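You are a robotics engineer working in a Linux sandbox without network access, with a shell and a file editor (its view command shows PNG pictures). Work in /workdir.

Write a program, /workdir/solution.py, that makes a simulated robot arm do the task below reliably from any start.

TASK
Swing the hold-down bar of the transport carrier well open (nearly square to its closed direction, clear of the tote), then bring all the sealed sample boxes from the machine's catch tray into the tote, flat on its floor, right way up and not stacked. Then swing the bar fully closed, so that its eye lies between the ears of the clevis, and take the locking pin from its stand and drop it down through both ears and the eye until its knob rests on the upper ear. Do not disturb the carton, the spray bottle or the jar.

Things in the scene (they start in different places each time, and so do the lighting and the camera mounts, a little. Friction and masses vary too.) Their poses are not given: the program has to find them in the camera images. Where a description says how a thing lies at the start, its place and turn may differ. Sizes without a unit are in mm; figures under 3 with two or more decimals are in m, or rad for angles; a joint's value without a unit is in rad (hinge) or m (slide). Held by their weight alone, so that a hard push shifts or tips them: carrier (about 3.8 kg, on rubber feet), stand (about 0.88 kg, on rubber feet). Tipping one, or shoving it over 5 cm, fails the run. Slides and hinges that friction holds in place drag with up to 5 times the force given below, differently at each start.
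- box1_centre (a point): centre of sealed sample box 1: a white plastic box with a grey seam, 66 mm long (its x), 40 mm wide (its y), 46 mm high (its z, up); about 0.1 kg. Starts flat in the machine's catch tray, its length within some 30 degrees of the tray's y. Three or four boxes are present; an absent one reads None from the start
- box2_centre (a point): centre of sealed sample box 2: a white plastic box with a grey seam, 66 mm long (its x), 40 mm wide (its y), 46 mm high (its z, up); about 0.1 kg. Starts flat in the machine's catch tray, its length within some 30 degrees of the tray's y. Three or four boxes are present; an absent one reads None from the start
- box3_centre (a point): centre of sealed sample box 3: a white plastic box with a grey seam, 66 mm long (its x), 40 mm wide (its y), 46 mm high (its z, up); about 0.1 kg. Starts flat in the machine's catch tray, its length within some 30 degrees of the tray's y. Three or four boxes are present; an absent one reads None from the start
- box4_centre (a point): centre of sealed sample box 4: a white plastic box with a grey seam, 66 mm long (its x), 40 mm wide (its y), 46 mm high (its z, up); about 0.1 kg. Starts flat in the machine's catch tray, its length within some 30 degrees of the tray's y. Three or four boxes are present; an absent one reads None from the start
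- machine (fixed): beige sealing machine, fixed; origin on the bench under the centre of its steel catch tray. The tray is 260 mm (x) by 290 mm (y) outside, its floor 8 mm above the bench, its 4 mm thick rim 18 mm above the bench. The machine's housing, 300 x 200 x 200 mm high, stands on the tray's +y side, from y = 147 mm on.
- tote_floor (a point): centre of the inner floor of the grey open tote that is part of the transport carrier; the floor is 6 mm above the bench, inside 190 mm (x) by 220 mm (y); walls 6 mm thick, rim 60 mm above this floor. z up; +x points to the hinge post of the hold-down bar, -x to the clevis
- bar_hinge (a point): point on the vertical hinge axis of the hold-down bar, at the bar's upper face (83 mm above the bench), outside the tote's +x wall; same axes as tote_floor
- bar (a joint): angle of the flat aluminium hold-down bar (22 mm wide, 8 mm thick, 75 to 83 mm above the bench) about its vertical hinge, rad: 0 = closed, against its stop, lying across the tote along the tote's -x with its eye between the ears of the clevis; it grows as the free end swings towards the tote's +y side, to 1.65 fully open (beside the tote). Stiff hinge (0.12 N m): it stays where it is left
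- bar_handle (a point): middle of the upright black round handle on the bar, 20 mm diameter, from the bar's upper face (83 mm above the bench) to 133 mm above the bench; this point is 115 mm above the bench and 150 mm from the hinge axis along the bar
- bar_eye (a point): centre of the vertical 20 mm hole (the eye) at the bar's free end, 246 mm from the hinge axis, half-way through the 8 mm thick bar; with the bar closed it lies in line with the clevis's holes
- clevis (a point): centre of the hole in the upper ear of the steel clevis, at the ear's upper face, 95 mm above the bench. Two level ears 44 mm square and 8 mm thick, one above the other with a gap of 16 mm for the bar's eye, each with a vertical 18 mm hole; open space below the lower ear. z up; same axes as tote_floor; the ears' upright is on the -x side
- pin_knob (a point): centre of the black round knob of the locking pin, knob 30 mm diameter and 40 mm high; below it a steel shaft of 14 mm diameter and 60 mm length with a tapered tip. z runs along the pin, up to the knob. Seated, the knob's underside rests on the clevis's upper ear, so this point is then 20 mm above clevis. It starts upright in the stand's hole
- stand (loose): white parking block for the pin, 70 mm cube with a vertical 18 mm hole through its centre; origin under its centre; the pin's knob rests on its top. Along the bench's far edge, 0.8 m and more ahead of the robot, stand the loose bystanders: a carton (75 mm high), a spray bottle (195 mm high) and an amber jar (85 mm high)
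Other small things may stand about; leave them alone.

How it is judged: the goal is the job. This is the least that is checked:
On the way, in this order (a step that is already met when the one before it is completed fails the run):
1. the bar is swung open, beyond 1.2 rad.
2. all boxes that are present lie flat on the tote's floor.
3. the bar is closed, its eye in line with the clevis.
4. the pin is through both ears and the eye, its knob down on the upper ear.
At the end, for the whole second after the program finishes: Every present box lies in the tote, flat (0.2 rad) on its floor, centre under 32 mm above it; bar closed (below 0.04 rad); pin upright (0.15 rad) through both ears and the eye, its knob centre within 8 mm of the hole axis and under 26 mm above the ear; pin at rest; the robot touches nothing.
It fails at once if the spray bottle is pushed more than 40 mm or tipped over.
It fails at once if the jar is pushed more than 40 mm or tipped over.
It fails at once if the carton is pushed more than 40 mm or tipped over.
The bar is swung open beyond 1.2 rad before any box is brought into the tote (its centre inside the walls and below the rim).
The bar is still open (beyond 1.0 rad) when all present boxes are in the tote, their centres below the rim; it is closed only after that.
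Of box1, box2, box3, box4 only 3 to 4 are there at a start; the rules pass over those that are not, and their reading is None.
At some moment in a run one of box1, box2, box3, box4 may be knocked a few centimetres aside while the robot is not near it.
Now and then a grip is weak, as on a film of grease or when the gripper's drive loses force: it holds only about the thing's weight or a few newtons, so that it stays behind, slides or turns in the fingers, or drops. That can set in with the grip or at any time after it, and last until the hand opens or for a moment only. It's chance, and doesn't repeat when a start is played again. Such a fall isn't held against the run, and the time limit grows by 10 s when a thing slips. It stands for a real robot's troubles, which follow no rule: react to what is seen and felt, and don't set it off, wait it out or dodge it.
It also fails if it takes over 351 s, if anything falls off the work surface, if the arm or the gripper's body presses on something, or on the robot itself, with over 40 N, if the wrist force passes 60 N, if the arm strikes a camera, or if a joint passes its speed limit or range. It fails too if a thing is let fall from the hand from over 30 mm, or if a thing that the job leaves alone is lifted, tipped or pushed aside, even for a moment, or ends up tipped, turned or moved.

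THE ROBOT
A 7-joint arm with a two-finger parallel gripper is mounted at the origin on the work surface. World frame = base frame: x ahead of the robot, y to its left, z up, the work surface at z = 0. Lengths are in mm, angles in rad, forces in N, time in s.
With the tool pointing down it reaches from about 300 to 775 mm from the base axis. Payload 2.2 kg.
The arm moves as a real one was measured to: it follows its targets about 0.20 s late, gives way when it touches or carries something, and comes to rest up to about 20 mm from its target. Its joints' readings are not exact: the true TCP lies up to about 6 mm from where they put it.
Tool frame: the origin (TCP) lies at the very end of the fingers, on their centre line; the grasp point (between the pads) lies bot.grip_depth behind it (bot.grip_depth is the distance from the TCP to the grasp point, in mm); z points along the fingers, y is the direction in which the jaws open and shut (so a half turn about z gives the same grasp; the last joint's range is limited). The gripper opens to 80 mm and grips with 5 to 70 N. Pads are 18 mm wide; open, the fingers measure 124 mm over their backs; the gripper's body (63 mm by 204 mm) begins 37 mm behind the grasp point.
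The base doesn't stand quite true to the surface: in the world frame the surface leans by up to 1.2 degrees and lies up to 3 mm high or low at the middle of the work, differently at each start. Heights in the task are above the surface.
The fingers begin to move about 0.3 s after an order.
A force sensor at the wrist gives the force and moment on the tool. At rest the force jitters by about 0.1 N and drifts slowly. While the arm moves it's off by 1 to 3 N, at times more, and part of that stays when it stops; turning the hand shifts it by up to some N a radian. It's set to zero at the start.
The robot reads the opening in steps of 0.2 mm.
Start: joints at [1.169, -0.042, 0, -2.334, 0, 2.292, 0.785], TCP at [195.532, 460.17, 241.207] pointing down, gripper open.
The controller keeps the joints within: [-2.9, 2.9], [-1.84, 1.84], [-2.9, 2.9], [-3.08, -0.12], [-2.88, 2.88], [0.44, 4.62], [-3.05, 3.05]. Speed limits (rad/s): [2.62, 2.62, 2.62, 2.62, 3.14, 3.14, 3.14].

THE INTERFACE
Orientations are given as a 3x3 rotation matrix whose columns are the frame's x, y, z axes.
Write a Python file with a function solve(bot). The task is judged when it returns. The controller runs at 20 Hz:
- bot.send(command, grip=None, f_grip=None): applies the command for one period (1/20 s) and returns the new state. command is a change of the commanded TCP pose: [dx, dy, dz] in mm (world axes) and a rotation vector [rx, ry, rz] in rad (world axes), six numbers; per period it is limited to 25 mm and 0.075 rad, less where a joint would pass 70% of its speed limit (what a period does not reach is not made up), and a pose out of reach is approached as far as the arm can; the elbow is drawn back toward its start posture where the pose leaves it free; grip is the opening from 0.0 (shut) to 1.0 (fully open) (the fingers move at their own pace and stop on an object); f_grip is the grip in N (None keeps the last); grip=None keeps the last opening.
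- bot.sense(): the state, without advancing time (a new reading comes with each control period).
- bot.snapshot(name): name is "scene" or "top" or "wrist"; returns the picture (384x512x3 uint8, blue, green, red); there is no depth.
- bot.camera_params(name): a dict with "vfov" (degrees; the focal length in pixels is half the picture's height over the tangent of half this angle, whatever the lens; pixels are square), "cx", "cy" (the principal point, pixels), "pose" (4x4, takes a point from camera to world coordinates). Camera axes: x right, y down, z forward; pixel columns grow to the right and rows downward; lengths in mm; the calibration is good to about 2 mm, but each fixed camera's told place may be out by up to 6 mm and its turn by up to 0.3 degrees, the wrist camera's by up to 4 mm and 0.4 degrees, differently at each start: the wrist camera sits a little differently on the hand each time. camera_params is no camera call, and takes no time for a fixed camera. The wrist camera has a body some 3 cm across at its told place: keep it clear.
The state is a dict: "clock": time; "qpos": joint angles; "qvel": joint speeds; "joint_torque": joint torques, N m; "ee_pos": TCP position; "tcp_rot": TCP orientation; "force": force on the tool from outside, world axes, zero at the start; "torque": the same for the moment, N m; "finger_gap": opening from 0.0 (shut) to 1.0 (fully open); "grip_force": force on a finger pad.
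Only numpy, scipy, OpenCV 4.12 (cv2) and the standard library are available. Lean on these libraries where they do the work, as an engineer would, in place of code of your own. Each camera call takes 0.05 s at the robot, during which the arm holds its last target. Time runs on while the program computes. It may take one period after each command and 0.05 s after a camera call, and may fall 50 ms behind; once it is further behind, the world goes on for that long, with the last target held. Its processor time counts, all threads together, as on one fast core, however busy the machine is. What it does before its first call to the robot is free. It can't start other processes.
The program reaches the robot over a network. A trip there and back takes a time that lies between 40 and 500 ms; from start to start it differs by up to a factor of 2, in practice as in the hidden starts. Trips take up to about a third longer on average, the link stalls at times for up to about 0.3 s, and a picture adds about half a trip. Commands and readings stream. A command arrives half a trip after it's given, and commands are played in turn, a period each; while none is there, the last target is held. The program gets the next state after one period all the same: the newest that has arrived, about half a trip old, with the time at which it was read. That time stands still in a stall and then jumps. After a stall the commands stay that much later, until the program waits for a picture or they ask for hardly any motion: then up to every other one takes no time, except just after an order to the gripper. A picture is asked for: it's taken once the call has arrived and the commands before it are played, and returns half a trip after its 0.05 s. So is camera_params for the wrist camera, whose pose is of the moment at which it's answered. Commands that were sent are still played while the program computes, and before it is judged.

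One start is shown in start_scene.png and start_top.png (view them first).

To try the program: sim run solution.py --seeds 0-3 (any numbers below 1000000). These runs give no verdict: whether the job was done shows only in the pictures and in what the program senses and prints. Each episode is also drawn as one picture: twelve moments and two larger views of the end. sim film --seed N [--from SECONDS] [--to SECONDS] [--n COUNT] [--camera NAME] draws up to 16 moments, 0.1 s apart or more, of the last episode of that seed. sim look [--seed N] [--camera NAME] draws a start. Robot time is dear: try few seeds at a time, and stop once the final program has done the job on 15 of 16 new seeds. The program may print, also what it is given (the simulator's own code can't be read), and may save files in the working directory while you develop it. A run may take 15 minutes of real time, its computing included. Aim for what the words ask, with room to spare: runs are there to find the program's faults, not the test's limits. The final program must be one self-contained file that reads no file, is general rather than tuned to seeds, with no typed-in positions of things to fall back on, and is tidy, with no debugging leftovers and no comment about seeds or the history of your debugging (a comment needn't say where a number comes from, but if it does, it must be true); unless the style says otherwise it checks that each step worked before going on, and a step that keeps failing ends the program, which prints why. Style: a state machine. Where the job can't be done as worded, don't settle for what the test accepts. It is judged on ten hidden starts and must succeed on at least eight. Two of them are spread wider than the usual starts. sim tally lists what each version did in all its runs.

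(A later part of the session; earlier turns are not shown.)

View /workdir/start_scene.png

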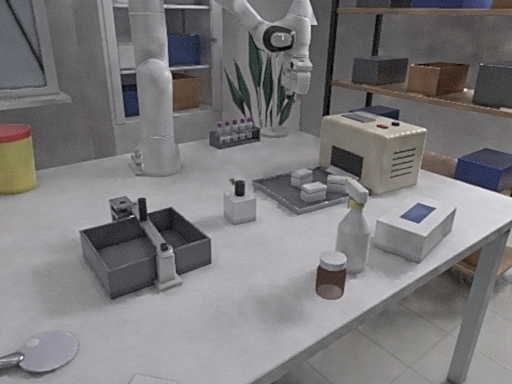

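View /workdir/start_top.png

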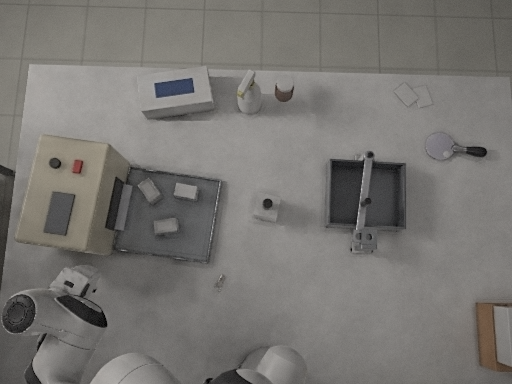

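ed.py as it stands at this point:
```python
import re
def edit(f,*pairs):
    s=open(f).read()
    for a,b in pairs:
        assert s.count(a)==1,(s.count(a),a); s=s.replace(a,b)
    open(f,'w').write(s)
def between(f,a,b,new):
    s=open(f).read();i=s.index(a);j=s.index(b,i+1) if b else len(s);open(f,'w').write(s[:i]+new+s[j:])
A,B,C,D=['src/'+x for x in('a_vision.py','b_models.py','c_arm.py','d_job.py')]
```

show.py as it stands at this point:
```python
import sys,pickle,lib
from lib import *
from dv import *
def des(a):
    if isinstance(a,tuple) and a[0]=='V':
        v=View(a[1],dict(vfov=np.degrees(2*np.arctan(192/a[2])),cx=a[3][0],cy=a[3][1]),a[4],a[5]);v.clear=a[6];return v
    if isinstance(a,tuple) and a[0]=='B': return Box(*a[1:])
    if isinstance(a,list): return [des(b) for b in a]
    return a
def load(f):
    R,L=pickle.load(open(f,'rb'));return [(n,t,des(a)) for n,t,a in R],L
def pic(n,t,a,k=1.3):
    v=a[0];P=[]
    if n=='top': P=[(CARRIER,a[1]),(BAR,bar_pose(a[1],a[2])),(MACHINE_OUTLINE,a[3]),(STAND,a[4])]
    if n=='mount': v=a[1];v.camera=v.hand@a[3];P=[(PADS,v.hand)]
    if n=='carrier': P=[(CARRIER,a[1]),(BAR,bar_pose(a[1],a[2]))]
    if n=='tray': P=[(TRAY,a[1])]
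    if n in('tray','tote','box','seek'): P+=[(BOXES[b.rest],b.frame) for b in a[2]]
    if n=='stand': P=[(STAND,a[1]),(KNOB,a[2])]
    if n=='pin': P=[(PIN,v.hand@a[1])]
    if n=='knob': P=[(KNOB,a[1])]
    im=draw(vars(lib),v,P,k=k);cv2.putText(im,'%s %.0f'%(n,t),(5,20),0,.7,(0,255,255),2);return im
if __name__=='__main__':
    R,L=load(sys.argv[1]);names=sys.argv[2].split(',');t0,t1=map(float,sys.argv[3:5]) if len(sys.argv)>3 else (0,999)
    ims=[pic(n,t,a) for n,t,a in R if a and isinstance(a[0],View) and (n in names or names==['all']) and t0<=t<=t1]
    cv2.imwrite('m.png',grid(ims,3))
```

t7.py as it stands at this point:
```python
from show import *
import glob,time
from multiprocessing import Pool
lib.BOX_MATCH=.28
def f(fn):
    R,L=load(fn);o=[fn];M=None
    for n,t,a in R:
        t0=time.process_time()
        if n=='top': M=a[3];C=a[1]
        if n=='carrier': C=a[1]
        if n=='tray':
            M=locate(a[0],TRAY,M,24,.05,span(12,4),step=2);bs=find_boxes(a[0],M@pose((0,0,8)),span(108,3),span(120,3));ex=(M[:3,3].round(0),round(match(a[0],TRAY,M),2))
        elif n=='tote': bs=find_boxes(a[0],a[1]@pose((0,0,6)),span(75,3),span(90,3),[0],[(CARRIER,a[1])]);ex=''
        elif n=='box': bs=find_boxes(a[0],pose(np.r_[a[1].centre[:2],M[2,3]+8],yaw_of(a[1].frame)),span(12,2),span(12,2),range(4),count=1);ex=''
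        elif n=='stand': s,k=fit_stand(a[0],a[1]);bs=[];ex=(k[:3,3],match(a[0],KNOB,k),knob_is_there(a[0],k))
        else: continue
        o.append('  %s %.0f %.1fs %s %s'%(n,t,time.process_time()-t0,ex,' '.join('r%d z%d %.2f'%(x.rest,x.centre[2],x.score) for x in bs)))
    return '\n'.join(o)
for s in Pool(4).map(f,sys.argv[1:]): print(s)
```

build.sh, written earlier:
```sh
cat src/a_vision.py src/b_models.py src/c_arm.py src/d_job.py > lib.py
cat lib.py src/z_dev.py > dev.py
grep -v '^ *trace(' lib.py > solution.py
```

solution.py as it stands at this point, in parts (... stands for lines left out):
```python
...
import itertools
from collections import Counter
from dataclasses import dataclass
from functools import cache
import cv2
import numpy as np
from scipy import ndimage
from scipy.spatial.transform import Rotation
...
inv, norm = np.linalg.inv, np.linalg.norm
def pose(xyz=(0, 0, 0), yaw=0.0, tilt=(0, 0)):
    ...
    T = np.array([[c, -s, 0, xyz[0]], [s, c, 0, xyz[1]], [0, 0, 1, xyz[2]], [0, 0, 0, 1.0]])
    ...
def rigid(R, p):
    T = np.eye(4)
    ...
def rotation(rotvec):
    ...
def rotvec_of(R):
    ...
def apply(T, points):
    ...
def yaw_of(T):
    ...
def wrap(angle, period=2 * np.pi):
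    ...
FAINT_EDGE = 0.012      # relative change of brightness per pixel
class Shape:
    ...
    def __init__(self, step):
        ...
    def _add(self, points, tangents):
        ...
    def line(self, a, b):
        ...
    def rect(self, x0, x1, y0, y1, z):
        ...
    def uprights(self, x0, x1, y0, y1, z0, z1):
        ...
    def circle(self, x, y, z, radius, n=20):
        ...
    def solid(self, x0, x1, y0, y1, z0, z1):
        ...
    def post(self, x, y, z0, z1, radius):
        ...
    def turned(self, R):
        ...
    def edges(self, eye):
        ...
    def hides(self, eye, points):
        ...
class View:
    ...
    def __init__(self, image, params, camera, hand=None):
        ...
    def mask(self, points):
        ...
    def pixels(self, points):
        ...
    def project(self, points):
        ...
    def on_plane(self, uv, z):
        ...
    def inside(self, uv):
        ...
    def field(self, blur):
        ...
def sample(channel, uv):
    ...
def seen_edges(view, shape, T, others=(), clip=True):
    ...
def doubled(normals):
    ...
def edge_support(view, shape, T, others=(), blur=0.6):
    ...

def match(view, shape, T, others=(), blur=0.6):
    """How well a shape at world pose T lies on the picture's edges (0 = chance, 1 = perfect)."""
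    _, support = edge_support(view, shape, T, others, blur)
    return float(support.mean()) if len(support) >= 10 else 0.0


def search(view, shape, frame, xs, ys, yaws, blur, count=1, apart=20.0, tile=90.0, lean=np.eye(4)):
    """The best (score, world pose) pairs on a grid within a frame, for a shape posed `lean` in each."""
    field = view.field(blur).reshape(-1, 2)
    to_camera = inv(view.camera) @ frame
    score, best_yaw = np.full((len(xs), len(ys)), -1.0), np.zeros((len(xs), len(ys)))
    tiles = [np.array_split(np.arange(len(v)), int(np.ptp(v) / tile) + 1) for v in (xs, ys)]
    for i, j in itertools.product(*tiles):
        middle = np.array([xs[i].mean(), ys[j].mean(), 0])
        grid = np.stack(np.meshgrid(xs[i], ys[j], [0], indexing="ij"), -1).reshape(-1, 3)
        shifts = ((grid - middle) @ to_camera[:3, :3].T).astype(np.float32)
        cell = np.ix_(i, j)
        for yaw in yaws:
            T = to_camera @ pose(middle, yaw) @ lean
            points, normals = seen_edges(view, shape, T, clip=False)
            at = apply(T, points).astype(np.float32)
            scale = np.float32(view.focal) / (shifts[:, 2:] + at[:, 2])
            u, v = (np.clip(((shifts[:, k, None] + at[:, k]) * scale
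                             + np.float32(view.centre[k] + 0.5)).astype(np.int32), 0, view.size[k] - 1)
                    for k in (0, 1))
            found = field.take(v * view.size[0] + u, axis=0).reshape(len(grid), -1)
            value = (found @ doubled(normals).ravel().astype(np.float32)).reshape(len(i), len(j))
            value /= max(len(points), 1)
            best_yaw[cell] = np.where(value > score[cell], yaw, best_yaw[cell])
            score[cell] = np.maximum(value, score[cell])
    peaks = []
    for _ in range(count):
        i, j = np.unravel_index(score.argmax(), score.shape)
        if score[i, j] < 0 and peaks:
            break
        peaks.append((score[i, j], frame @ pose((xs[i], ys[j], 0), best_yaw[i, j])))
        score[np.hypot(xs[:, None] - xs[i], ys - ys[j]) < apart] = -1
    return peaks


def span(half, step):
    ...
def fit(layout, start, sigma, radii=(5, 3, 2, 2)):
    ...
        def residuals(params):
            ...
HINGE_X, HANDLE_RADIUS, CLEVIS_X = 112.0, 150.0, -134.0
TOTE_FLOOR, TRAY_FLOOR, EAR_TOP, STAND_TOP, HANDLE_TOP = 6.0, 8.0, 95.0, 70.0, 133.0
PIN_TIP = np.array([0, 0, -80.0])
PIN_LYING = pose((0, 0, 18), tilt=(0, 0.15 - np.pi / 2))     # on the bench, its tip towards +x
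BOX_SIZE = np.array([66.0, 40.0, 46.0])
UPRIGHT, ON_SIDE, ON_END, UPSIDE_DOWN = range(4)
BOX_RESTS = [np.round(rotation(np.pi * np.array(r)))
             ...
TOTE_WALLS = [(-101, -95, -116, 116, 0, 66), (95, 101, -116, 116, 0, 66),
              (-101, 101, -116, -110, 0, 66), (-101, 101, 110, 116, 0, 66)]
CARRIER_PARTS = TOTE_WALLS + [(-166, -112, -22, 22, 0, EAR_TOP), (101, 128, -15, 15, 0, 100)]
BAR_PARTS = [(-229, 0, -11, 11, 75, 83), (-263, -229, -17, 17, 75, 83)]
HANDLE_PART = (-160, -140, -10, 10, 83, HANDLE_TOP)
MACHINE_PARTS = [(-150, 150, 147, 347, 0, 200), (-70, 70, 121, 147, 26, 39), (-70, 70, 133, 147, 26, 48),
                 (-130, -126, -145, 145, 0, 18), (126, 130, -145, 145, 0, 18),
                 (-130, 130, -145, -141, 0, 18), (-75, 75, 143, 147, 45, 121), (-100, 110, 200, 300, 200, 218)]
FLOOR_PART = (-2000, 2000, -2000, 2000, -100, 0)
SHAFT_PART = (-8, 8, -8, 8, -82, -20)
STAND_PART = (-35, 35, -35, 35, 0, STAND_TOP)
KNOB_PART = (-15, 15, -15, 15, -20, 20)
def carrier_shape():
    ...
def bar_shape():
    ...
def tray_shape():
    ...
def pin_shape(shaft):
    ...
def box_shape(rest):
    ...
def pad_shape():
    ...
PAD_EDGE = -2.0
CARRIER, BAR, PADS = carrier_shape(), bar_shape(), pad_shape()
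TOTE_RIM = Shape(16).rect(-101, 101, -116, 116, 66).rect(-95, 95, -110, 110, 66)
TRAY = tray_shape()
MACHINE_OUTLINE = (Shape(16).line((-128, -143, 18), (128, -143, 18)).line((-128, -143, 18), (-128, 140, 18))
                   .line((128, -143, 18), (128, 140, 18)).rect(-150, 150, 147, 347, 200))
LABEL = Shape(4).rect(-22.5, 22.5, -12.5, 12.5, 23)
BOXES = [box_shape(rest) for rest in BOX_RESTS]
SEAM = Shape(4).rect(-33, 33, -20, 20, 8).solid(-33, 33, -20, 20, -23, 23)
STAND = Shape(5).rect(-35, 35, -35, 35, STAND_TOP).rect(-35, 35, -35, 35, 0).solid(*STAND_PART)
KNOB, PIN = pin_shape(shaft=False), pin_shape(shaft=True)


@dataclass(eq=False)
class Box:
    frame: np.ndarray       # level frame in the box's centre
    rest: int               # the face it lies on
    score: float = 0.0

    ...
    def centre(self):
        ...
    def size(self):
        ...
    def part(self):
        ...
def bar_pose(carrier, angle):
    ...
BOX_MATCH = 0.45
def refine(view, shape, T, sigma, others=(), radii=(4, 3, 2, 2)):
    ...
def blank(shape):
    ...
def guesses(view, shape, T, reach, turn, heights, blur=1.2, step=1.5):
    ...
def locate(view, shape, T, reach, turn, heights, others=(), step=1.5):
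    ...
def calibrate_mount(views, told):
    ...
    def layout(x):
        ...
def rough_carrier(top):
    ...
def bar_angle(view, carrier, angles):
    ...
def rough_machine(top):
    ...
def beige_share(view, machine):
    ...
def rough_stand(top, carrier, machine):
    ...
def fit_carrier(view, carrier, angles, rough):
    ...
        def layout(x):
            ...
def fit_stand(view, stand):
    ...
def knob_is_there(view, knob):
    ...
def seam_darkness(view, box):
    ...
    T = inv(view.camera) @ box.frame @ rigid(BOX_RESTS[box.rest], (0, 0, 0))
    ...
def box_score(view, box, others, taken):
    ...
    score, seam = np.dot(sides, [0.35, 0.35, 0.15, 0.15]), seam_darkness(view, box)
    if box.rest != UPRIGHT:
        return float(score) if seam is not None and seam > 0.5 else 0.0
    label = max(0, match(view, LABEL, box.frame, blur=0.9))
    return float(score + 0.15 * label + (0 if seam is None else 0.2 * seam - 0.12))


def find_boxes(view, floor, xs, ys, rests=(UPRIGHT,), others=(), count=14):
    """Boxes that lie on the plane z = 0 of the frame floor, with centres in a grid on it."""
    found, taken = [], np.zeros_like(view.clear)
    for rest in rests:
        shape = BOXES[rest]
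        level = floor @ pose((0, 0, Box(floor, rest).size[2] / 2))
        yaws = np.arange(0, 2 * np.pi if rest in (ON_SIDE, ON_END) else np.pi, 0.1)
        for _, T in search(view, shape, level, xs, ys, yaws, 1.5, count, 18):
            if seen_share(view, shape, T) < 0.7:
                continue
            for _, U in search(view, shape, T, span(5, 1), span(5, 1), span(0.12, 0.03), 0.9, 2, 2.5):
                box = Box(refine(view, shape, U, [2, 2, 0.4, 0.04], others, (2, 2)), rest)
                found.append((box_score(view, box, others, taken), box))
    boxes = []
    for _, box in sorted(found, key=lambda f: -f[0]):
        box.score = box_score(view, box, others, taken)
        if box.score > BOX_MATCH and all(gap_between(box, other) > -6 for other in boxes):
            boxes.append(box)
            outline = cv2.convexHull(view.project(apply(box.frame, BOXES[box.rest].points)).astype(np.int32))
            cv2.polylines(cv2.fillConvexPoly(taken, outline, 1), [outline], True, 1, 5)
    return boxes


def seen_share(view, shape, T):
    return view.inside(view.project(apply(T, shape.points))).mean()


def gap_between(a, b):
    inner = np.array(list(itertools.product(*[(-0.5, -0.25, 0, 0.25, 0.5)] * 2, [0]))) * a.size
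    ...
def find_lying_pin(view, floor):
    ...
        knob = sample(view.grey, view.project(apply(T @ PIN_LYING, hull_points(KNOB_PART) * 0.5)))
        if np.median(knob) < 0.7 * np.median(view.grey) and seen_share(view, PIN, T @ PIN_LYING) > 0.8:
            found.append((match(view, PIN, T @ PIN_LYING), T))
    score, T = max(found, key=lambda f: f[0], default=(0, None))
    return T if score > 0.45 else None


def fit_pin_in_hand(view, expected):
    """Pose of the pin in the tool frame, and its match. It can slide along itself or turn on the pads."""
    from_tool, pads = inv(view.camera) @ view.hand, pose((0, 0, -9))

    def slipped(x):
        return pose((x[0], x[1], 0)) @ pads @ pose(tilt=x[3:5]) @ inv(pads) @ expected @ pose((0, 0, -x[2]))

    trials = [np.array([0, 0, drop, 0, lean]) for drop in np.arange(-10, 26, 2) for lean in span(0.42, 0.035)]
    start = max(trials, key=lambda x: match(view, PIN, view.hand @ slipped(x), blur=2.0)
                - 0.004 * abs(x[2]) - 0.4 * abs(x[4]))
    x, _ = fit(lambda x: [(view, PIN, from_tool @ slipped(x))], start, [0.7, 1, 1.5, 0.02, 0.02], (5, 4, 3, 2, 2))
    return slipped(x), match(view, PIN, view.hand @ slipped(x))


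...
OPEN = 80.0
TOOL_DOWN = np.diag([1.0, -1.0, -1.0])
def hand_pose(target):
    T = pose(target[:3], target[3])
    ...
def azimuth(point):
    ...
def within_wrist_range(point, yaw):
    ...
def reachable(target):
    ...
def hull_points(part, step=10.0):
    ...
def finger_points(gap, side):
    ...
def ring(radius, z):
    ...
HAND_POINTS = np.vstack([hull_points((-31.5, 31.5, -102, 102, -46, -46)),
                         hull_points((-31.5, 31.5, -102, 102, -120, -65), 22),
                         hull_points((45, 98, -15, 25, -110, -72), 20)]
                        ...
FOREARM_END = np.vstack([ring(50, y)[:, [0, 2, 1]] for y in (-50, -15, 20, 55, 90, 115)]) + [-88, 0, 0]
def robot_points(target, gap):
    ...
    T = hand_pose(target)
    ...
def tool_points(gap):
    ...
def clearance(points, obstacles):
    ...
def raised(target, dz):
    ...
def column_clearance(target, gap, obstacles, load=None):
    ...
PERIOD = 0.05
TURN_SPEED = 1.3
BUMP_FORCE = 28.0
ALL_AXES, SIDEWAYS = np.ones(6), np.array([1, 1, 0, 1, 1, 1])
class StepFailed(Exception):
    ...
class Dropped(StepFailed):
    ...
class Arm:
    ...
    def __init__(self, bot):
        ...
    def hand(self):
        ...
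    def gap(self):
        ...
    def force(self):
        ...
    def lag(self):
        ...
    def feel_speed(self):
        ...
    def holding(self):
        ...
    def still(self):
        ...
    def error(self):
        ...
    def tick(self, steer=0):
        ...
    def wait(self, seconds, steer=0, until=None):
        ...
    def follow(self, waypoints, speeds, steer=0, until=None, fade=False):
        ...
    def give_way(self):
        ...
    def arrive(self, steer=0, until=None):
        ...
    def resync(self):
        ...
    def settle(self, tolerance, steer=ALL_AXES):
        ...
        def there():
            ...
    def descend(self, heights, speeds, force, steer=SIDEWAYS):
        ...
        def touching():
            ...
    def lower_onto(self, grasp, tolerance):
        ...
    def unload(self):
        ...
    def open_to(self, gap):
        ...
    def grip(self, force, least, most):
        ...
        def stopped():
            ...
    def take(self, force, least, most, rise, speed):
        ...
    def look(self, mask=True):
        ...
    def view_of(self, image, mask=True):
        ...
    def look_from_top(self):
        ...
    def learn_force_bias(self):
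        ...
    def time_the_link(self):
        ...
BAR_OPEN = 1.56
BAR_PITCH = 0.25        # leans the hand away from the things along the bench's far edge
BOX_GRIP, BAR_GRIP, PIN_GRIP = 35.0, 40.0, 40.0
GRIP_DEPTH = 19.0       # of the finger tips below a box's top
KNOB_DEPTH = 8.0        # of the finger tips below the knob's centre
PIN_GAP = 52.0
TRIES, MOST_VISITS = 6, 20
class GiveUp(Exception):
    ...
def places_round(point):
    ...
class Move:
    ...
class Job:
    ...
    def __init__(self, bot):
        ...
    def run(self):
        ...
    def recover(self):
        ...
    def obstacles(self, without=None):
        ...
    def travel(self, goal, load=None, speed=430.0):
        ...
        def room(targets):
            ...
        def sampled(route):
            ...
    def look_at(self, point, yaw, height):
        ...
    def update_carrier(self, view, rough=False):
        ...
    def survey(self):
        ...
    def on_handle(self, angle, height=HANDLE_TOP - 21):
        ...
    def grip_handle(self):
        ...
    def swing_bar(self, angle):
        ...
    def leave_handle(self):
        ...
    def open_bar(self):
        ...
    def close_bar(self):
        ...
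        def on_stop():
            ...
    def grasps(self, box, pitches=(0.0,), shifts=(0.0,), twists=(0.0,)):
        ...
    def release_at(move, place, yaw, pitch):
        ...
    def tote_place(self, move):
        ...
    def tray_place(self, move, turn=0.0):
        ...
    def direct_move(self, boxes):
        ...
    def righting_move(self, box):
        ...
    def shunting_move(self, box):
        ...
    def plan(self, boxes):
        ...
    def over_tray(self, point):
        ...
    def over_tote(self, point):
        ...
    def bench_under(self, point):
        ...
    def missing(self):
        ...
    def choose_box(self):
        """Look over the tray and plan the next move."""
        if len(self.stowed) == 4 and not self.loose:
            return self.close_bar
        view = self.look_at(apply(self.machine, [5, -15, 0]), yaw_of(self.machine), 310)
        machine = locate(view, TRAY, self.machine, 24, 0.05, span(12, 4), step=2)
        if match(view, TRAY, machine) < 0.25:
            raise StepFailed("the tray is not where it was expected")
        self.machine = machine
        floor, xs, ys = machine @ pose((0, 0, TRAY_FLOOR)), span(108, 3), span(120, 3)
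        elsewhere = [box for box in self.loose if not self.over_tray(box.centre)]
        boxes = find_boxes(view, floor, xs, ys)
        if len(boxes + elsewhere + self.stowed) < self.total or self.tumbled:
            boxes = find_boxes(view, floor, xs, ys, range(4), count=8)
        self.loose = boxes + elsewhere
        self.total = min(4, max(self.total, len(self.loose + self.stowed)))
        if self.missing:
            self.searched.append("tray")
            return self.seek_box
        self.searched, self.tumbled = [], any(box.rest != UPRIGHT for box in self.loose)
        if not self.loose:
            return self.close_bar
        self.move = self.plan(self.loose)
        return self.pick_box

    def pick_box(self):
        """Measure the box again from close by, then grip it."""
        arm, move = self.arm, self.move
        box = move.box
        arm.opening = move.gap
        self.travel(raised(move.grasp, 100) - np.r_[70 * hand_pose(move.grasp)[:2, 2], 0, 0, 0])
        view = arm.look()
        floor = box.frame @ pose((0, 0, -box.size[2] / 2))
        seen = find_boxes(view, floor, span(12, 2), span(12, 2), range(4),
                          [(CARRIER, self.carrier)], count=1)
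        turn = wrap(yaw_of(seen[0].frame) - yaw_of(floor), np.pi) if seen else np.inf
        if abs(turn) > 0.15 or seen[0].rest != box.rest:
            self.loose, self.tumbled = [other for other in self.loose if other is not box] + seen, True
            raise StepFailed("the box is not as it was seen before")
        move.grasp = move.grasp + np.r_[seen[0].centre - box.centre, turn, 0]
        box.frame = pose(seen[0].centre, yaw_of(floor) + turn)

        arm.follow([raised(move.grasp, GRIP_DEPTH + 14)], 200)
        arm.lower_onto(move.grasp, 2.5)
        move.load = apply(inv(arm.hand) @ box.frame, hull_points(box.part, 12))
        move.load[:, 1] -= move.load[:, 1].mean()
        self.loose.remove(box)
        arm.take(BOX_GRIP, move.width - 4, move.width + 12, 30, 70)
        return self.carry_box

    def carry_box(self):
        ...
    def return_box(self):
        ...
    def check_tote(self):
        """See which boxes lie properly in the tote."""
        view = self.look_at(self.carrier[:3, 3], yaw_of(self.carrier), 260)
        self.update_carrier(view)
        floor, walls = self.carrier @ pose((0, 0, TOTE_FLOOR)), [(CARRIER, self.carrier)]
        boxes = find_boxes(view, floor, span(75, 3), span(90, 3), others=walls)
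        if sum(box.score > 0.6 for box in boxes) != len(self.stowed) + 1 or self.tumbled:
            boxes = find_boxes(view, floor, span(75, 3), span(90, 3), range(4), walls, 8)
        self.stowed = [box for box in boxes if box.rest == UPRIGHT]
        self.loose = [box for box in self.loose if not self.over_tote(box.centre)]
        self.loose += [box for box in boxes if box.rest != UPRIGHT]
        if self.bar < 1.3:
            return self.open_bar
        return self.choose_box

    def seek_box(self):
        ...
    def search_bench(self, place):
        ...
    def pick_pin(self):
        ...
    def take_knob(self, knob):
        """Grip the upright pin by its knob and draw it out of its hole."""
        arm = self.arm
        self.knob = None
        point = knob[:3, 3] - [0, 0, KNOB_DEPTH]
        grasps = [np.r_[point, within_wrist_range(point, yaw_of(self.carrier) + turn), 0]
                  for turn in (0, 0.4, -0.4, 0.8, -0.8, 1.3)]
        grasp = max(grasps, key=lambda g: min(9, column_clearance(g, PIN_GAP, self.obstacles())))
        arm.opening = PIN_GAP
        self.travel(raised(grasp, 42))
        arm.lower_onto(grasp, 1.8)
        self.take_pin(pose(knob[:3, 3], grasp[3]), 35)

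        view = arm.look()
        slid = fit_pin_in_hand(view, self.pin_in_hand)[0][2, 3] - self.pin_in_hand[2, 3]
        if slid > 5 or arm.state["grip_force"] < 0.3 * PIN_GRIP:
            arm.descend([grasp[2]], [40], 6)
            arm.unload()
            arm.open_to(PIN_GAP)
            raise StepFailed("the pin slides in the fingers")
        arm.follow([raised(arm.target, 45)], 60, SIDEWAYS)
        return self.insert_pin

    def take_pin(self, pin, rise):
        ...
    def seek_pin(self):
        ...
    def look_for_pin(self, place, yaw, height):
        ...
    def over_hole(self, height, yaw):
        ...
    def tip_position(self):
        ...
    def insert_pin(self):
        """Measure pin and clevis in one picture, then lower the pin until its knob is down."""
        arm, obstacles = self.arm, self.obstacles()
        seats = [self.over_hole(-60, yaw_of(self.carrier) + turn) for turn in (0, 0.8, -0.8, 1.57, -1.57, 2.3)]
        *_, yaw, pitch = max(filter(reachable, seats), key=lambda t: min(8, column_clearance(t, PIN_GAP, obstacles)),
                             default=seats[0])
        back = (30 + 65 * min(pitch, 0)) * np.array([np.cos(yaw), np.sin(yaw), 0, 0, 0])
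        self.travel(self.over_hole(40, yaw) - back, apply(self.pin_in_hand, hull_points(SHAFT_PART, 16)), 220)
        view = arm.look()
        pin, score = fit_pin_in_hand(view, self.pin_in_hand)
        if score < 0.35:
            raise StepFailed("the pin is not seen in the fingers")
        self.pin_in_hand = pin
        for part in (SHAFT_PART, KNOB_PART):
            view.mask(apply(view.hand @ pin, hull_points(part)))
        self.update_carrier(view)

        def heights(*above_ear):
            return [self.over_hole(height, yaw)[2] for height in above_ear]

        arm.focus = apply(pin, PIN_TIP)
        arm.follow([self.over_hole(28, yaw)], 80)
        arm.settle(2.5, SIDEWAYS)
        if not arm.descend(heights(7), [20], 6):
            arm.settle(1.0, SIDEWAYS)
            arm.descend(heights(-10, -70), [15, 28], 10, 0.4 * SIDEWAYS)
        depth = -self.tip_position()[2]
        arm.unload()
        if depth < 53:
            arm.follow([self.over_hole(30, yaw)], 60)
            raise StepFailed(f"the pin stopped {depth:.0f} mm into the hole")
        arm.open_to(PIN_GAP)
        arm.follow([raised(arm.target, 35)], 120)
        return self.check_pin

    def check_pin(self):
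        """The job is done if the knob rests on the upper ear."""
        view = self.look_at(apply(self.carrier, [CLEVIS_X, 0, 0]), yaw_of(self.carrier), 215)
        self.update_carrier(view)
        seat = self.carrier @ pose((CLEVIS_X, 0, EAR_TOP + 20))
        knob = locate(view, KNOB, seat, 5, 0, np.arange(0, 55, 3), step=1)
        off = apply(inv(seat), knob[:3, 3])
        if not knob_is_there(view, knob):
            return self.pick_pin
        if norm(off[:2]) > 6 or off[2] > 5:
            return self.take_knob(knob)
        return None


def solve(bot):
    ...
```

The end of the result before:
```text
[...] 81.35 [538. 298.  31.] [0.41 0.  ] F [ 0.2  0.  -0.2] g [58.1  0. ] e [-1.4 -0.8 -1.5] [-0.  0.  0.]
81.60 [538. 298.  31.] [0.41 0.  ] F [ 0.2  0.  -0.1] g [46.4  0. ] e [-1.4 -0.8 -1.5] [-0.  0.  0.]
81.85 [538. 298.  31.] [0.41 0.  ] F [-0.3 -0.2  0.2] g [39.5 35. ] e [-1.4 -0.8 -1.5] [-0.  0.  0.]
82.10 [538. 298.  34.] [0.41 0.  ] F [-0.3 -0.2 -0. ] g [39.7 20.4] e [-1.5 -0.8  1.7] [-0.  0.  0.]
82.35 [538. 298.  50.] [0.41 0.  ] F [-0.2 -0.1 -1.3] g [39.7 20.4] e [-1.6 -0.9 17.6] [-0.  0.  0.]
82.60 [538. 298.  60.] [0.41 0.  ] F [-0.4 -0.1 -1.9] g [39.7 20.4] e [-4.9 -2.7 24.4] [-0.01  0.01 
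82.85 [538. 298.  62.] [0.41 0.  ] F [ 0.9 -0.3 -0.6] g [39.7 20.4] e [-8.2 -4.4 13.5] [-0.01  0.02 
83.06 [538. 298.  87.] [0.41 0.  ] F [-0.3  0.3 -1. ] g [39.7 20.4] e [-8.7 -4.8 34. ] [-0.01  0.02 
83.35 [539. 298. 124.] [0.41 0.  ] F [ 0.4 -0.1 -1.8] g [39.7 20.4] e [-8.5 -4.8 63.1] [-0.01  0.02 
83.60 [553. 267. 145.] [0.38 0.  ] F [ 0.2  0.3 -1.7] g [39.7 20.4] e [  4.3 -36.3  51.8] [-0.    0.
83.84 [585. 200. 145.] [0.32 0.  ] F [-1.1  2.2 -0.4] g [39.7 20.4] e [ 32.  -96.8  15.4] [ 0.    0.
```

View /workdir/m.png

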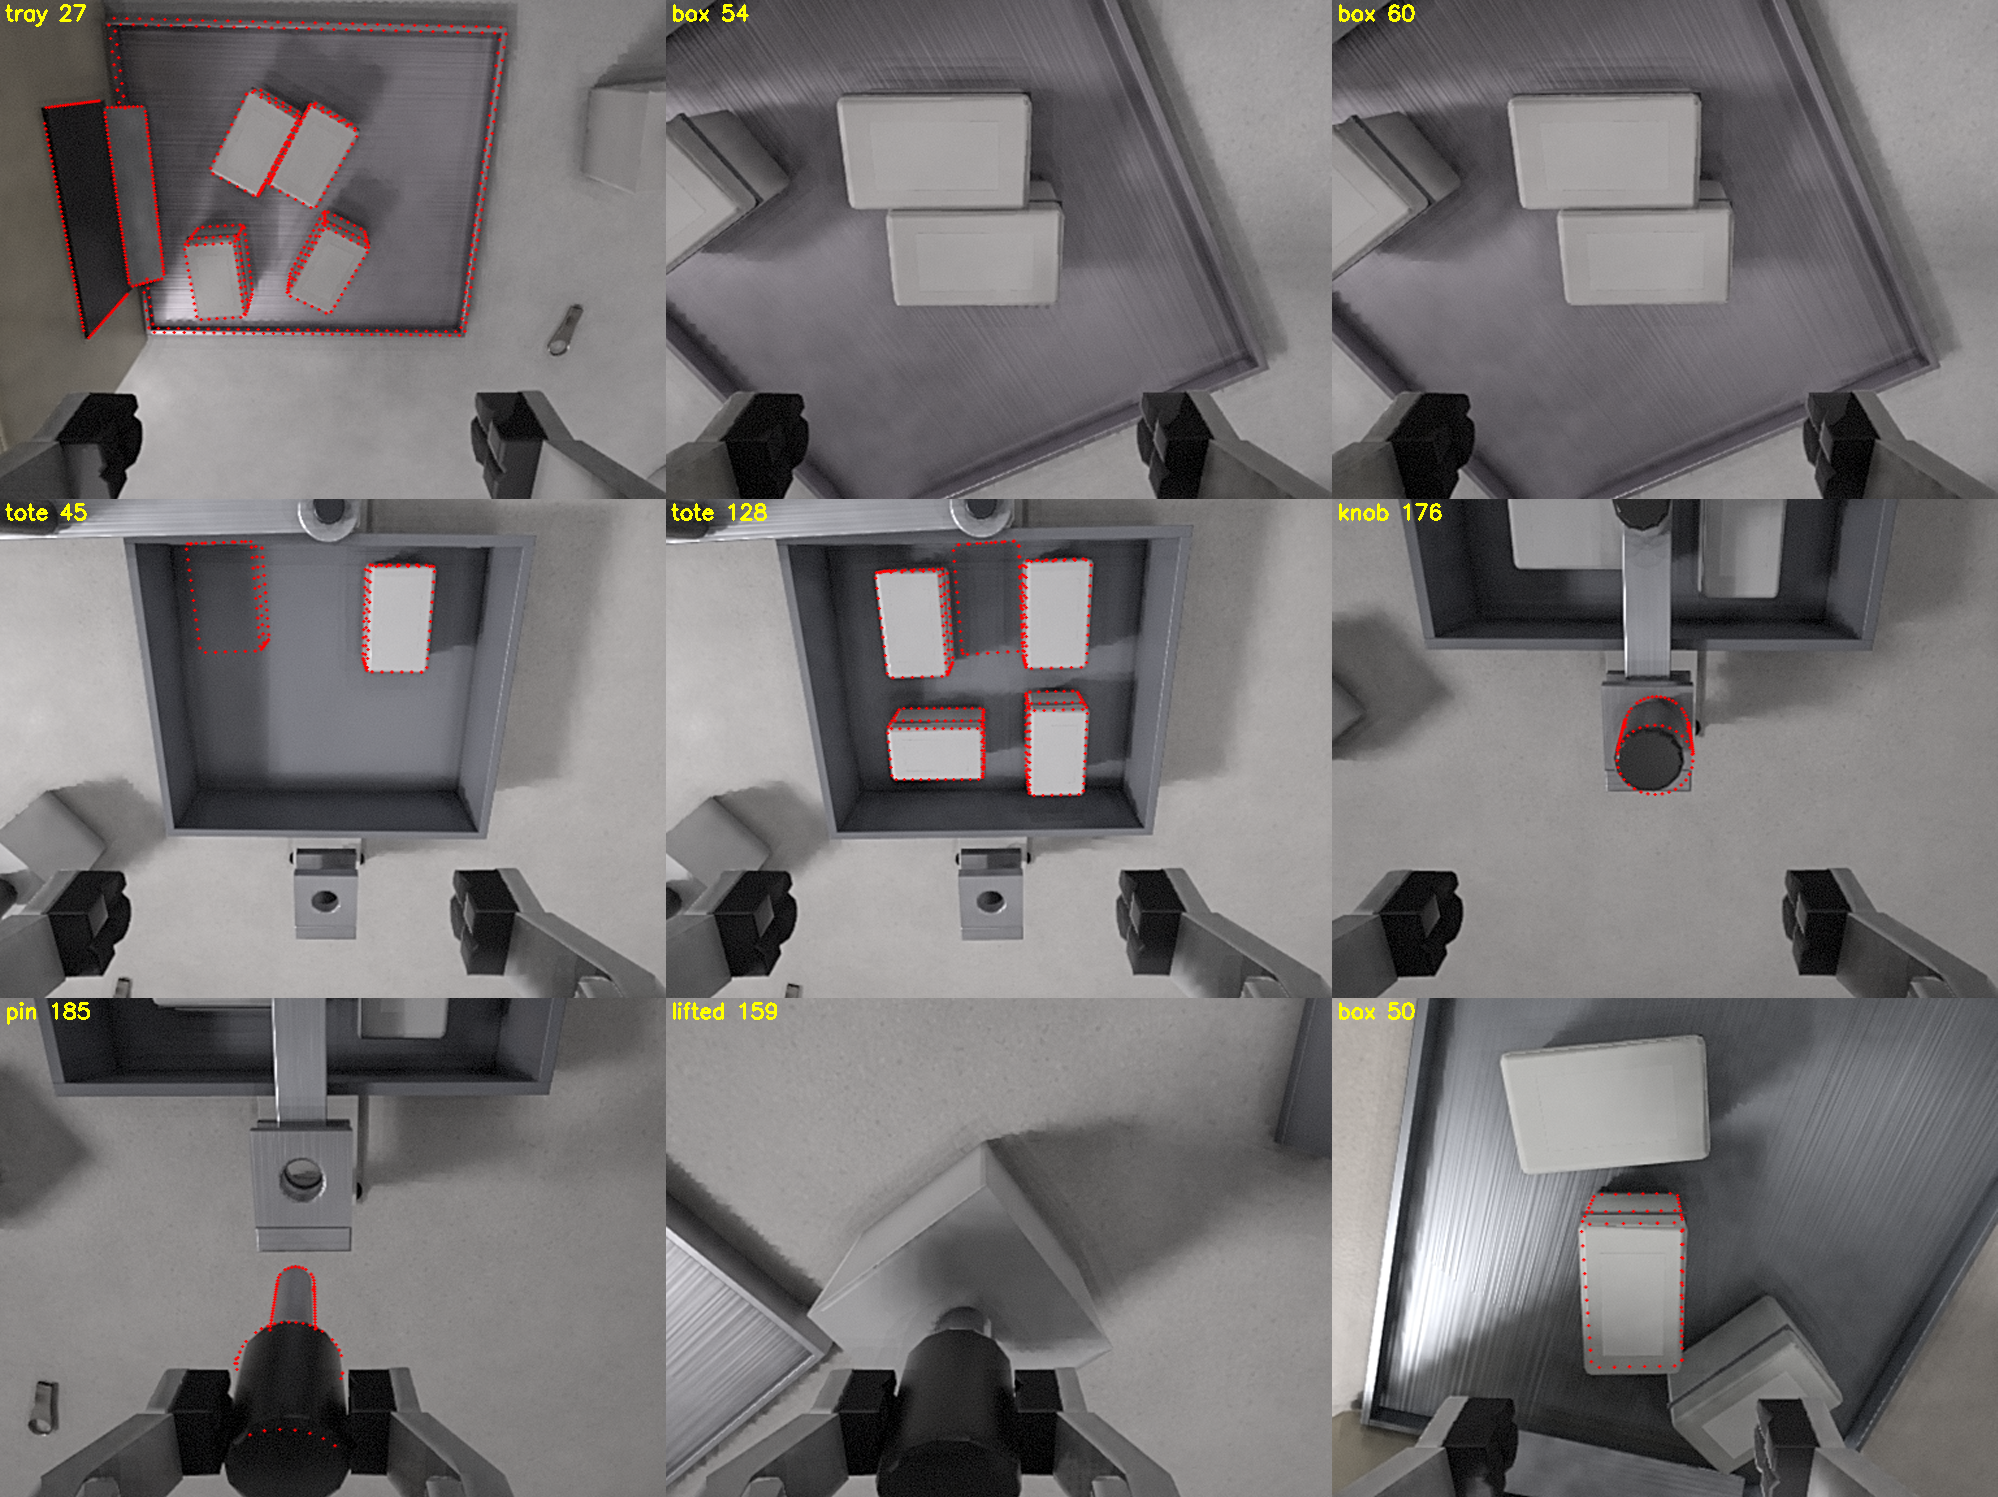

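```bash
cd /workdir; cat > e5.py <<'E'
from ed import *
between(B,"def find_boxes","def seen_share",'''def find_boxes(view, floor, xs, ys, rests=(UPRIGHT,), others=(), count=14, heights=(0,), least=BOX_MATCH):
    """Boxes that lie on or about the plane z = 0 of the frame floor, with centres in a grid on it."""
    found, taken, others = [], np.zeros_like(view.clear), list(others)
    for rest in rests:
        shape = BOXES[rest]
        level = floor @ pose((0, 0, Box(floor, rest).size[2] / 2))
        yaws = np.arange(0, 2 * np.pi if rest in (ON_SIDE, ON_END) else np.pi, 0.1)
        for _, T in search(view, shape, level, xs, ys, yaws, 1.5, count, 18, others=others * (count == 1)):
            if seen_share(view, shape, T) < 0.7:
                continue
            starts = [start for z in heights for start in search(view, shape, T @ pose((0, 0, z)), span(5, 1),
                                                                 span(5, 1), span(0.12, 0.03), 0.9, 2, 2.5,
                                                                 others=others * (count == 1))]
            for _, U in sorted(starts, key=lambda start: -start[0])[:1 + len(heights) // 2 + 1]:
                box = Box(refine(view, shape, U, [2, 2, 0.5, 0.04], others, (2, 2)), rest)
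                off_floor = abs(box.centre[2] - level[2, 3])
                found.append((box_score(view, box, others, taken) - 0.005 * off_floor, box))
    boxes = []
    for _, box in sorted(found, key=lambda f: -f[0]):
        box.score = box_score(view, box, others, taken)
        if box.score > least and all(gap_between(box, other) > -6 for other in boxes):
            boxes.append(box)
            others.append((BOXES[box.rest], box.frame))
            outline = cv2.convexHull(view.project(apply(box.frame, BOXES[box.rest].points)).astype(np.int32))
            cv2.polylines(cv2.fillConvexPoly(taken, outline, 1), [outline], True, 1, 5)
    return boxes


def boxes_in_tote(view, carrier, rests):
    """The boxes in the tote; their white tops are lighter than its grey rim."""
    def brightness(points):
        return np.median(sample(view.grey, view.project(points)))

    rim = brightness(apply(carrier, Shape(10).rect(-98, 98, -113, 113, 66).points))
    boxes = find_boxes(view, carrier @ pose((0, 0, TOTE_FLOOR)), span(75, 3), span(90, 3), rests,
                       [(CARRIER, carrier)], 10)
    return [box for box in boxes if brightness(apply(box.frame, ring(12, box.size[2] / 2))) > 1.15 * rim]


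''')
edit(B,(", others=others * (count == 1)):\n            if seen",", others=others):\n            if seen"),
("""                                                                 others=others * (count == 1))]""","""                                                                 others=others)]"""),
("[:1 + len(heights) // 2 + 1]","[:2 + len(heights) // 2]"),
("def fit_pin_in_hand",'''def pin_slide(view, expected):
    """How far the knob has slid down in the fingers."""
    drops = np.arange(-8, 30, 1.0)
    return max(drops, key=lambda drop: match(view, KNOB_RIM, view.hand @ expected @ pose((0, 0, -drop)), blur=1.5)
               - 0.005 * abs(drop))


def fit_pin_in_hand'''),
("KNOB, PIN = pin_shape(shaft=False), pin_shape(shaft=True)\n","KNOB, PIN = pin_shape(shaft=False), pin_shape(shaft=True)\nKNOB_RIM = Shape(1).circle(0, 0, -19, 14.4, 72).solid(-11, 11, -15, 15, -20.5, 19)\n"))
edit(A,("tile=90.0, lean=np.eye(4)):","tile=90.0, lean=np.eye(4), others=()):"),
("seen_edges(view, shape, T, clip=False)","seen_edges(view, shape, T, hiding, clip=False)"),
("    to_camera = inv(view.camera) @ frame\n","    to_camera = inv(view.camera) @ frame\n    hiding = [(other, inv(view.camera) @ U) for other, U in others]\n"))
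edit(B,("1.5, count, 18, others=others):","1.5, count, 18):"))
edit(D,('''        seen = find_boxes(view, floor, span(12, 2), span(12, 2), range(4),
                          [(CARRIER, self.carrier)], count=1)
''','''        others = [(BOXES[b.rest], b.frame) for b in self.loose + self.stowed if b is not box]
        heights = [0] if move.grasp[4] else span(8, 2)      # a leaned hand sees no side face to tell the height by
        seen = find_boxes(view, floor, span(10, 2), span(10, 2), range(4) if self.tumbled else [box.rest],
                          others + [(CARRIER, self.carrier)], 1, heights, 0.35)
'''),
('''        floor, walls = self.carrier @ pose((0, 0, TOTE_FLOOR)), [(CARRIER, self.carrier)]
        boxes = find_boxes(view, floor, span(75, 3), span(90, 3), others=walls)
        if sum(box.score > 0.6 for box in boxes) != len(self.stowed) + 1 or self.tumbled:
            boxes = find_boxes(view, floor, span(75, 3), span(90, 3), range(4), walls, 8)
''','''        boxes = boxes_in_tote(view, self.carrier, range(4) if self.tumbled else [UPRIGHT])
        if not self.tumbled and sum(box.score > 0.7 for box in boxes) != len(self.stowed) + 1:
            boxes = boxes_in_tote(view, self.carrier, range(4))
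'''),
("len(self.stowed) == 4 and not","len(self.stowed) >= 4 and not"),
("slid = fit_pin_in_hand(view, self.pin_in_hand)[0][2, 3] - self.pin_in_hand[2, 3]","slid = pin_slide(view, self.pin_in_hand)"),
("if slid > 5 or","if slid > 6 or"),("depth < 53","depth < 44"),
('''        knob = locate(view, KNOB, seat, 5, 0, np.arange(0, 55, 3), step=1)
        off = apply(inv(seat), knob[:3, 3])
''','''        found = guesses(view, KNOB, seat, 3.5, 0, [0, *range(8, 55, 3)], 0.9, 0.5)
        _, knob = max([(found[0][0] + 0.15, found[0][1])] + found, key=lambda f: f[0])
        off = apply(inv(seat), knob[:3, 3])
'''),
("        if norm(off[:2]) > 6 or off[2] > 5:\n            return self.take_knob(knob)\n        return None","        return self.take_knob(knob) if off[2] > 4 else None"))
E
python3 e5.py; sh build.sh; cat > t7.py <<'E'
from show import *
import glob,time
from multiprocessing import Pool
def f(fn):
    R,L=load(fn);o=[fn];M=None;bl=[]
    for n,t,a in R:
        t0=time.process_time();bs=[];ex=''
        if n=='top': M=a[3];C=a[1]
        if n=='carrier': C=a[1]
        if n=='tray':
            M=locate(a[0],TRAY,M,24,.05,span(12,4),step=2);bl=bs=find_boxes(a[0],M@pose((0,0,8)),span(108,3),span(120,3),least=.36)
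        elif n=='tote':
            bs=find_boxes(a[0],a[1]@pose((0,0,6)),span(75,3),span(90,3),[0],[(CARRIER,a[1])],least=.38)
            br=lambda p:np.median(sample(a[0].grey,a[0].project(p)));ex=np.round([br(apply(b.frame,ring(12,23)))/br(apply(a[1],Shape(10).rect(-98,98,-113,113,66).points)) for b in bs],2)
        elif n=='box': bs=find_boxes(a[0],pose(np.r_[a[1].centre[:2],M[2,3]+8],yaw_of(a[1].frame)),span(10,2),span(10,2),[0],[(BOXES[0],b.frame) for b in bl if norm(b.centre-a[1].centre)>20 and b.score>.45],1,span(8,2),.2)
        elif n=='stand': K=a[2];continue
        elif n=='lifted':
            E=[r[2][3] for r in R if r[0]=='pin' and r[1]>t][0];ex=pin_slide(a[0],E)
        elif n=='knob':
            g=guesses(a[0],KNOB,C@pose((CLEVIS_X,0,115)),3.5,0,[0,*range(8,55,3)],.9,.5);ex=np.round([x[0] for x in g[:8]],2),match(a[0],KNOB,g[0][1])
        else: continue
        o.append('[%s %.0f %s %s]'%(n,t,ex,' '.join('z%d %.2f'%(x.centre[2],x.score) for x in bs)))
    g=L[:,19];on=np.flatnonzero((g[1:]>30)&(g[:-1]<=30))+1;ev=[]
    for i in on:
        j=i
        while j<len(g) and g[j]>0.01: j+=1
        s=g[i:max(i+1,j-3)];k=np.flatnonzero(s<30)
        ev.append('%.0f:'%L[i,0]+('ok' if not len(k) else 'weak %.1f +%.1fs for %.1f/%.1f'%(np.median(s[k]),k[0]*.05,len(k)*.05,len(s)*.05)))
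    return ' '.join(o)+'\n   GRIPS '+', '.join(ev)
for s in Pool(4).map(f,sys.argv[1:]): print(s)
E
OMP_NUM_THREADS=1 python3 t7.py data/run*.pkl
```

```text
data/run_16149228.pkl [tray 34  z34 0.92 z34 0.85 z34 0.82] [box 36  z34 0.86] [tote 54 [1.62] z30 0.93] [tray 59  z34 0.84 z34 0.83] [box 64  z34 0.94] [tote 85 [1.62 1.61 0.66] z30 0.95 z29 0.88 z30 0.44] [tray 90  z34 0.83] [box 95  z38 0.86] [tote 115 [1.63 1.68 1.62 0.65] z30 0.93 z29 0.92 z29 0.91 z30 0.44] [knob 163 (array([0.58, 0.5 , 0.46, 0.4 , 0.36, 0.29, 0.26, 0.22]), 0.5985264477412127) ]
   GRIPS 21:ok, 41:ok, 70:ok, 101:ok, 122:ok, 145:ok
data/run_16799226.pkl [tray 25  z31 0.87 z31 0.87 z31 0.76] [box 27  z27 0.85] [tote 42 [1.65] z28 0.92] [tray 46  z31 0.82 z31 0.78] [box 53  z34 0.80] [tote 68 [1.65 1.68] z28 0.94 z26 0.86] [tray 73  z31 0.69] [box 78  z39 0.42] [tray 81  z31 0.82] [box 86  z39 0.83] [tray 97  z32 0.79] [box 99  z30 0.83] [tote 119 [1.65 1.67 1.68] z28 0.94 z26 0.86 z28 0.85] [tray 123  ]
   GRIPS 16:ok, 31:ok, 57:ok, 90:ok, 108:ok, 137:ok
data/run_16806634.pkl [tray 29  z28 0.79 z28 0.75 z28 0.71] [box 31  z28 0.94] [tote 46 [1.63] z22 0.93] [tray 51  z28 0.77 z28 0.76 z28 0.37] [box 54  z28 0.95] [tote 69 [1.62 1.62 0.63] z22 0.94 z22 0.86 z22 0.39] [tray 74  z28 0.73 z28 0.37] [box 76  z36 0.85] [tray 94  z27 0.72] [box 99  z27 0.92] [tote 116 [1.65 1.64 1.64] z21 0.93 z21 0.89 z21 0.85] [tray 121  ] [knob 177 (array([0.67, 0.49, 0.46, 0.45, 0.4 , 0.32, 0.28, 0.28]), 0.6907406021439815) ]
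   GRIPS 18:ok, 35:ok, 59:ok, 82:ok, 105:ok, 135:ok, 154:weak 23.7 +0.6s for 16.9/17.5
data/run_16850008.pkl [tray 27  z25 0.90 z25 0.86 z25 0.73 z25 0.72] [box 29  z27 0.93] [tray 38  z27 0.92 z27 0.79 z27 0.76 z27 0.78] [box 43  z27 0.85] [tray 53  z26 0.90 z26 0.78 z26 0.77 z26 0.75] [box 57  z27 0.89] [tote 72 [1.46] z30 0.94] [tray 78  z26 0.90 z26 0.82 z26 0.81] [box 81  z27 0.92] [tote 96 [1.45 1.45] z30 0.96 z28 0.88] [tray 102  z26 0.88 z26 0.85] [box 108  z26 0.93] [tote 123 [1.45 1.49 1.45] z30 0.95 z31 0.89 z28 0.86] [tray 129  z26 0.78] [box 132  z26 0.72] [tray 147  z26 0.76] [box 150  z27 0.92] [tote 165 [1.45 1.49 1.45 1.47] z30 0.95 z31 0.92 z28 0.89 z29 0.88] [knob 210 (array([0.58, 0.47, 0.45, 0.42, 0.37, 0.32, 0.31, 0.31]), 0.6011308904352917) ]
   GRIPS 18:ok, 33:weak 2.4 +0.2s for 0.7/0.9, 48:weak 2.5 +0.2s for 0.7/0.9, 61:ok, 86:ok, 112:ok, 137:ok, 155:ok, 172:ok, 191:ok
data/run_17339859.pkl [tray 27  z33 0.89 z33 0.70 z33 0.69 z33 0.56 z33 0.38] [box 29  z33 0.78] [tote 44 [1.54] z31 0.91] [tray 49  z33 0.84 z33 0.62 z33 0.57 z33 0.39] [box 54  z33 0.63] [tray 56  z33 0.86 z33 0.67 z33 0.61] [box 60  z35 0.64] [tray 63  z33 0.83 z33 0.66 z33 0.58] [box 67  z33 0.61] [tray 70  z33 0.84 z33 0.59 z33 0.54] [box 74  z35 0.67] [tray 77  z33 0.85 z33 0.66 z33 0.60] [box 81  z35 0.65] [tray 84  z33 0.86 z33 0.62 z33 0.56] [box 88  z35 0.64]
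   GRIPS 18:ok, 33:ok
data/run_17472428.pkl [tray 26  z31 0.88 z31 0.87 z31 0.74] [box 28  z29 0.82] [tote 47 [1.65 0.68] z28 0.93 z28 0.38] [tray 52  z32 0.83 z32 0.76] [box 59  z32 0.80] [tote 78 [1.65 1.68] z27 0.92 z26 0.85] [tray 82  z32 0.82] [box 89  z36 0.80] [tray 104  z31 0.86] [box 106  z29 0.86] [tote 122 [1.65 1.68 1.69 0.71] z28 0.95 z26 0.88 z27 0.87 z28 0.41] [tray 126  ] [lifted 153 8.0 ] [knob 171 (array([0.54, 0.46, 0.47, 0.45, 0.36, 0.31, 0.26, 0.27]), 0.5526652615063111) ]
   GRIPS 17:ok, 32:weak 6.7 +0.8s for 1.5/2.2, 36:ok, 63:weak 3.0 +0.2s for 1.2/1.4, 65:ok, 93:ok, 110:ok, 133:weak 0.3 +5.6s for 0.1/5.7, 151:ok
data/run_17493127.pkl [tray 25  z26 0.95 z26 0.86 z26 0.82 z26 0.76] [box 27  z28 0.98] [tote 43 [1.5] z34 0.93] [tray 47  z25 0.82 z25 0.80 z25 0.73] [box 50  z33 0.94] [tote 65 [1.5  1.53] z34 0.92 z32 0.86] [tray 69  z26 0.86 z26 0.83] [box 73  z28 0.90] [tote 93 [1.5  1.54 1.54] z34 0.95 z32 0.89 z31 0.88] [tray 97  z25 0.83] [box 104  z31 0.90] [tote 121 [1.52 1.55 1.4  1.55] z34 0.93 z32 0.91 z33 0.88 z31 0.87] [lifted 146 -5.0 ] [lifted 158 -5.0 ] [lifted 169 -4.0 ] [lifted 180 -4.0 ] [knob 197 (array([0.61, 0.48, 0.46, 0.45, 0.37, 0.31, 0.27, 0.28]), 0.6342180608008633) ]
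   GRIPS 16:ok, 31:ok, 54:ok, 77:weak 9.2 +0.2s for 1.2/1.4, 79:weak 8.6 +0.2s for 1.2/1.4, 82:weak 20.4 +0.2s for 8.0/8.2, 108:ok, 127:ok, 144:ok, 155:ok, 167:ok, 178:ok
data/run_17599411.pkl [tray 27  z34 0.89 z34 0.89 z34 0.88 z34 0.85] [box 29  z34 0.83] [tote 45 [1.54 0.58] z29 0.93 z30 0.49] [tray 50  z35 0.92 z35 0.91 z35 0.87] [box 52  z29 0.74] [tote 66 [1.53 1.57] z29 0.94 z27 0.88] [tray 72  z35 0.92 z35 0.87] [box 74  z37 0.86] [tote 88 [1.54 1.58 1.58] z29 0.94 z27 0.92 z28 0.84] [tray 92  z35 0.91] [box 95  z37 0.87] [tray 112  z35 0.88] [box 114  z35 0.85] [tote 128 [1.54 1.58 1.59 1.54 0.61] z29 0.96 z27 0.93 z28 0.87 z30 0.81 z30 0.50] [tray 132  ] [lifted 159 -5.0 ] [knob 176 (array([0.54, 0.47, 0.43, 0.39, 0.36, 0.34, 0.31, 0.26]), 0.5483870941052226) ] [lifted 182 15.0 ] [knob 244 (array([0.54, 0.46, 0.44, 0.43, 0.39, 0.35, 0.27, 0.28]), 0.5479335633303157) ] [lifted 250 16.0 ]
   GRIPS 16:ok, 33:weak 4.1 +0.2s for 0.6/1.4, 33:ok, 35:ok, 56:ok, 78:ok, 99:weak 5.3 +0.9s for 1.5/2.4, 102:ok, 118:ok, 139:ok, 157:ok, 180:ok, 248:ok
```

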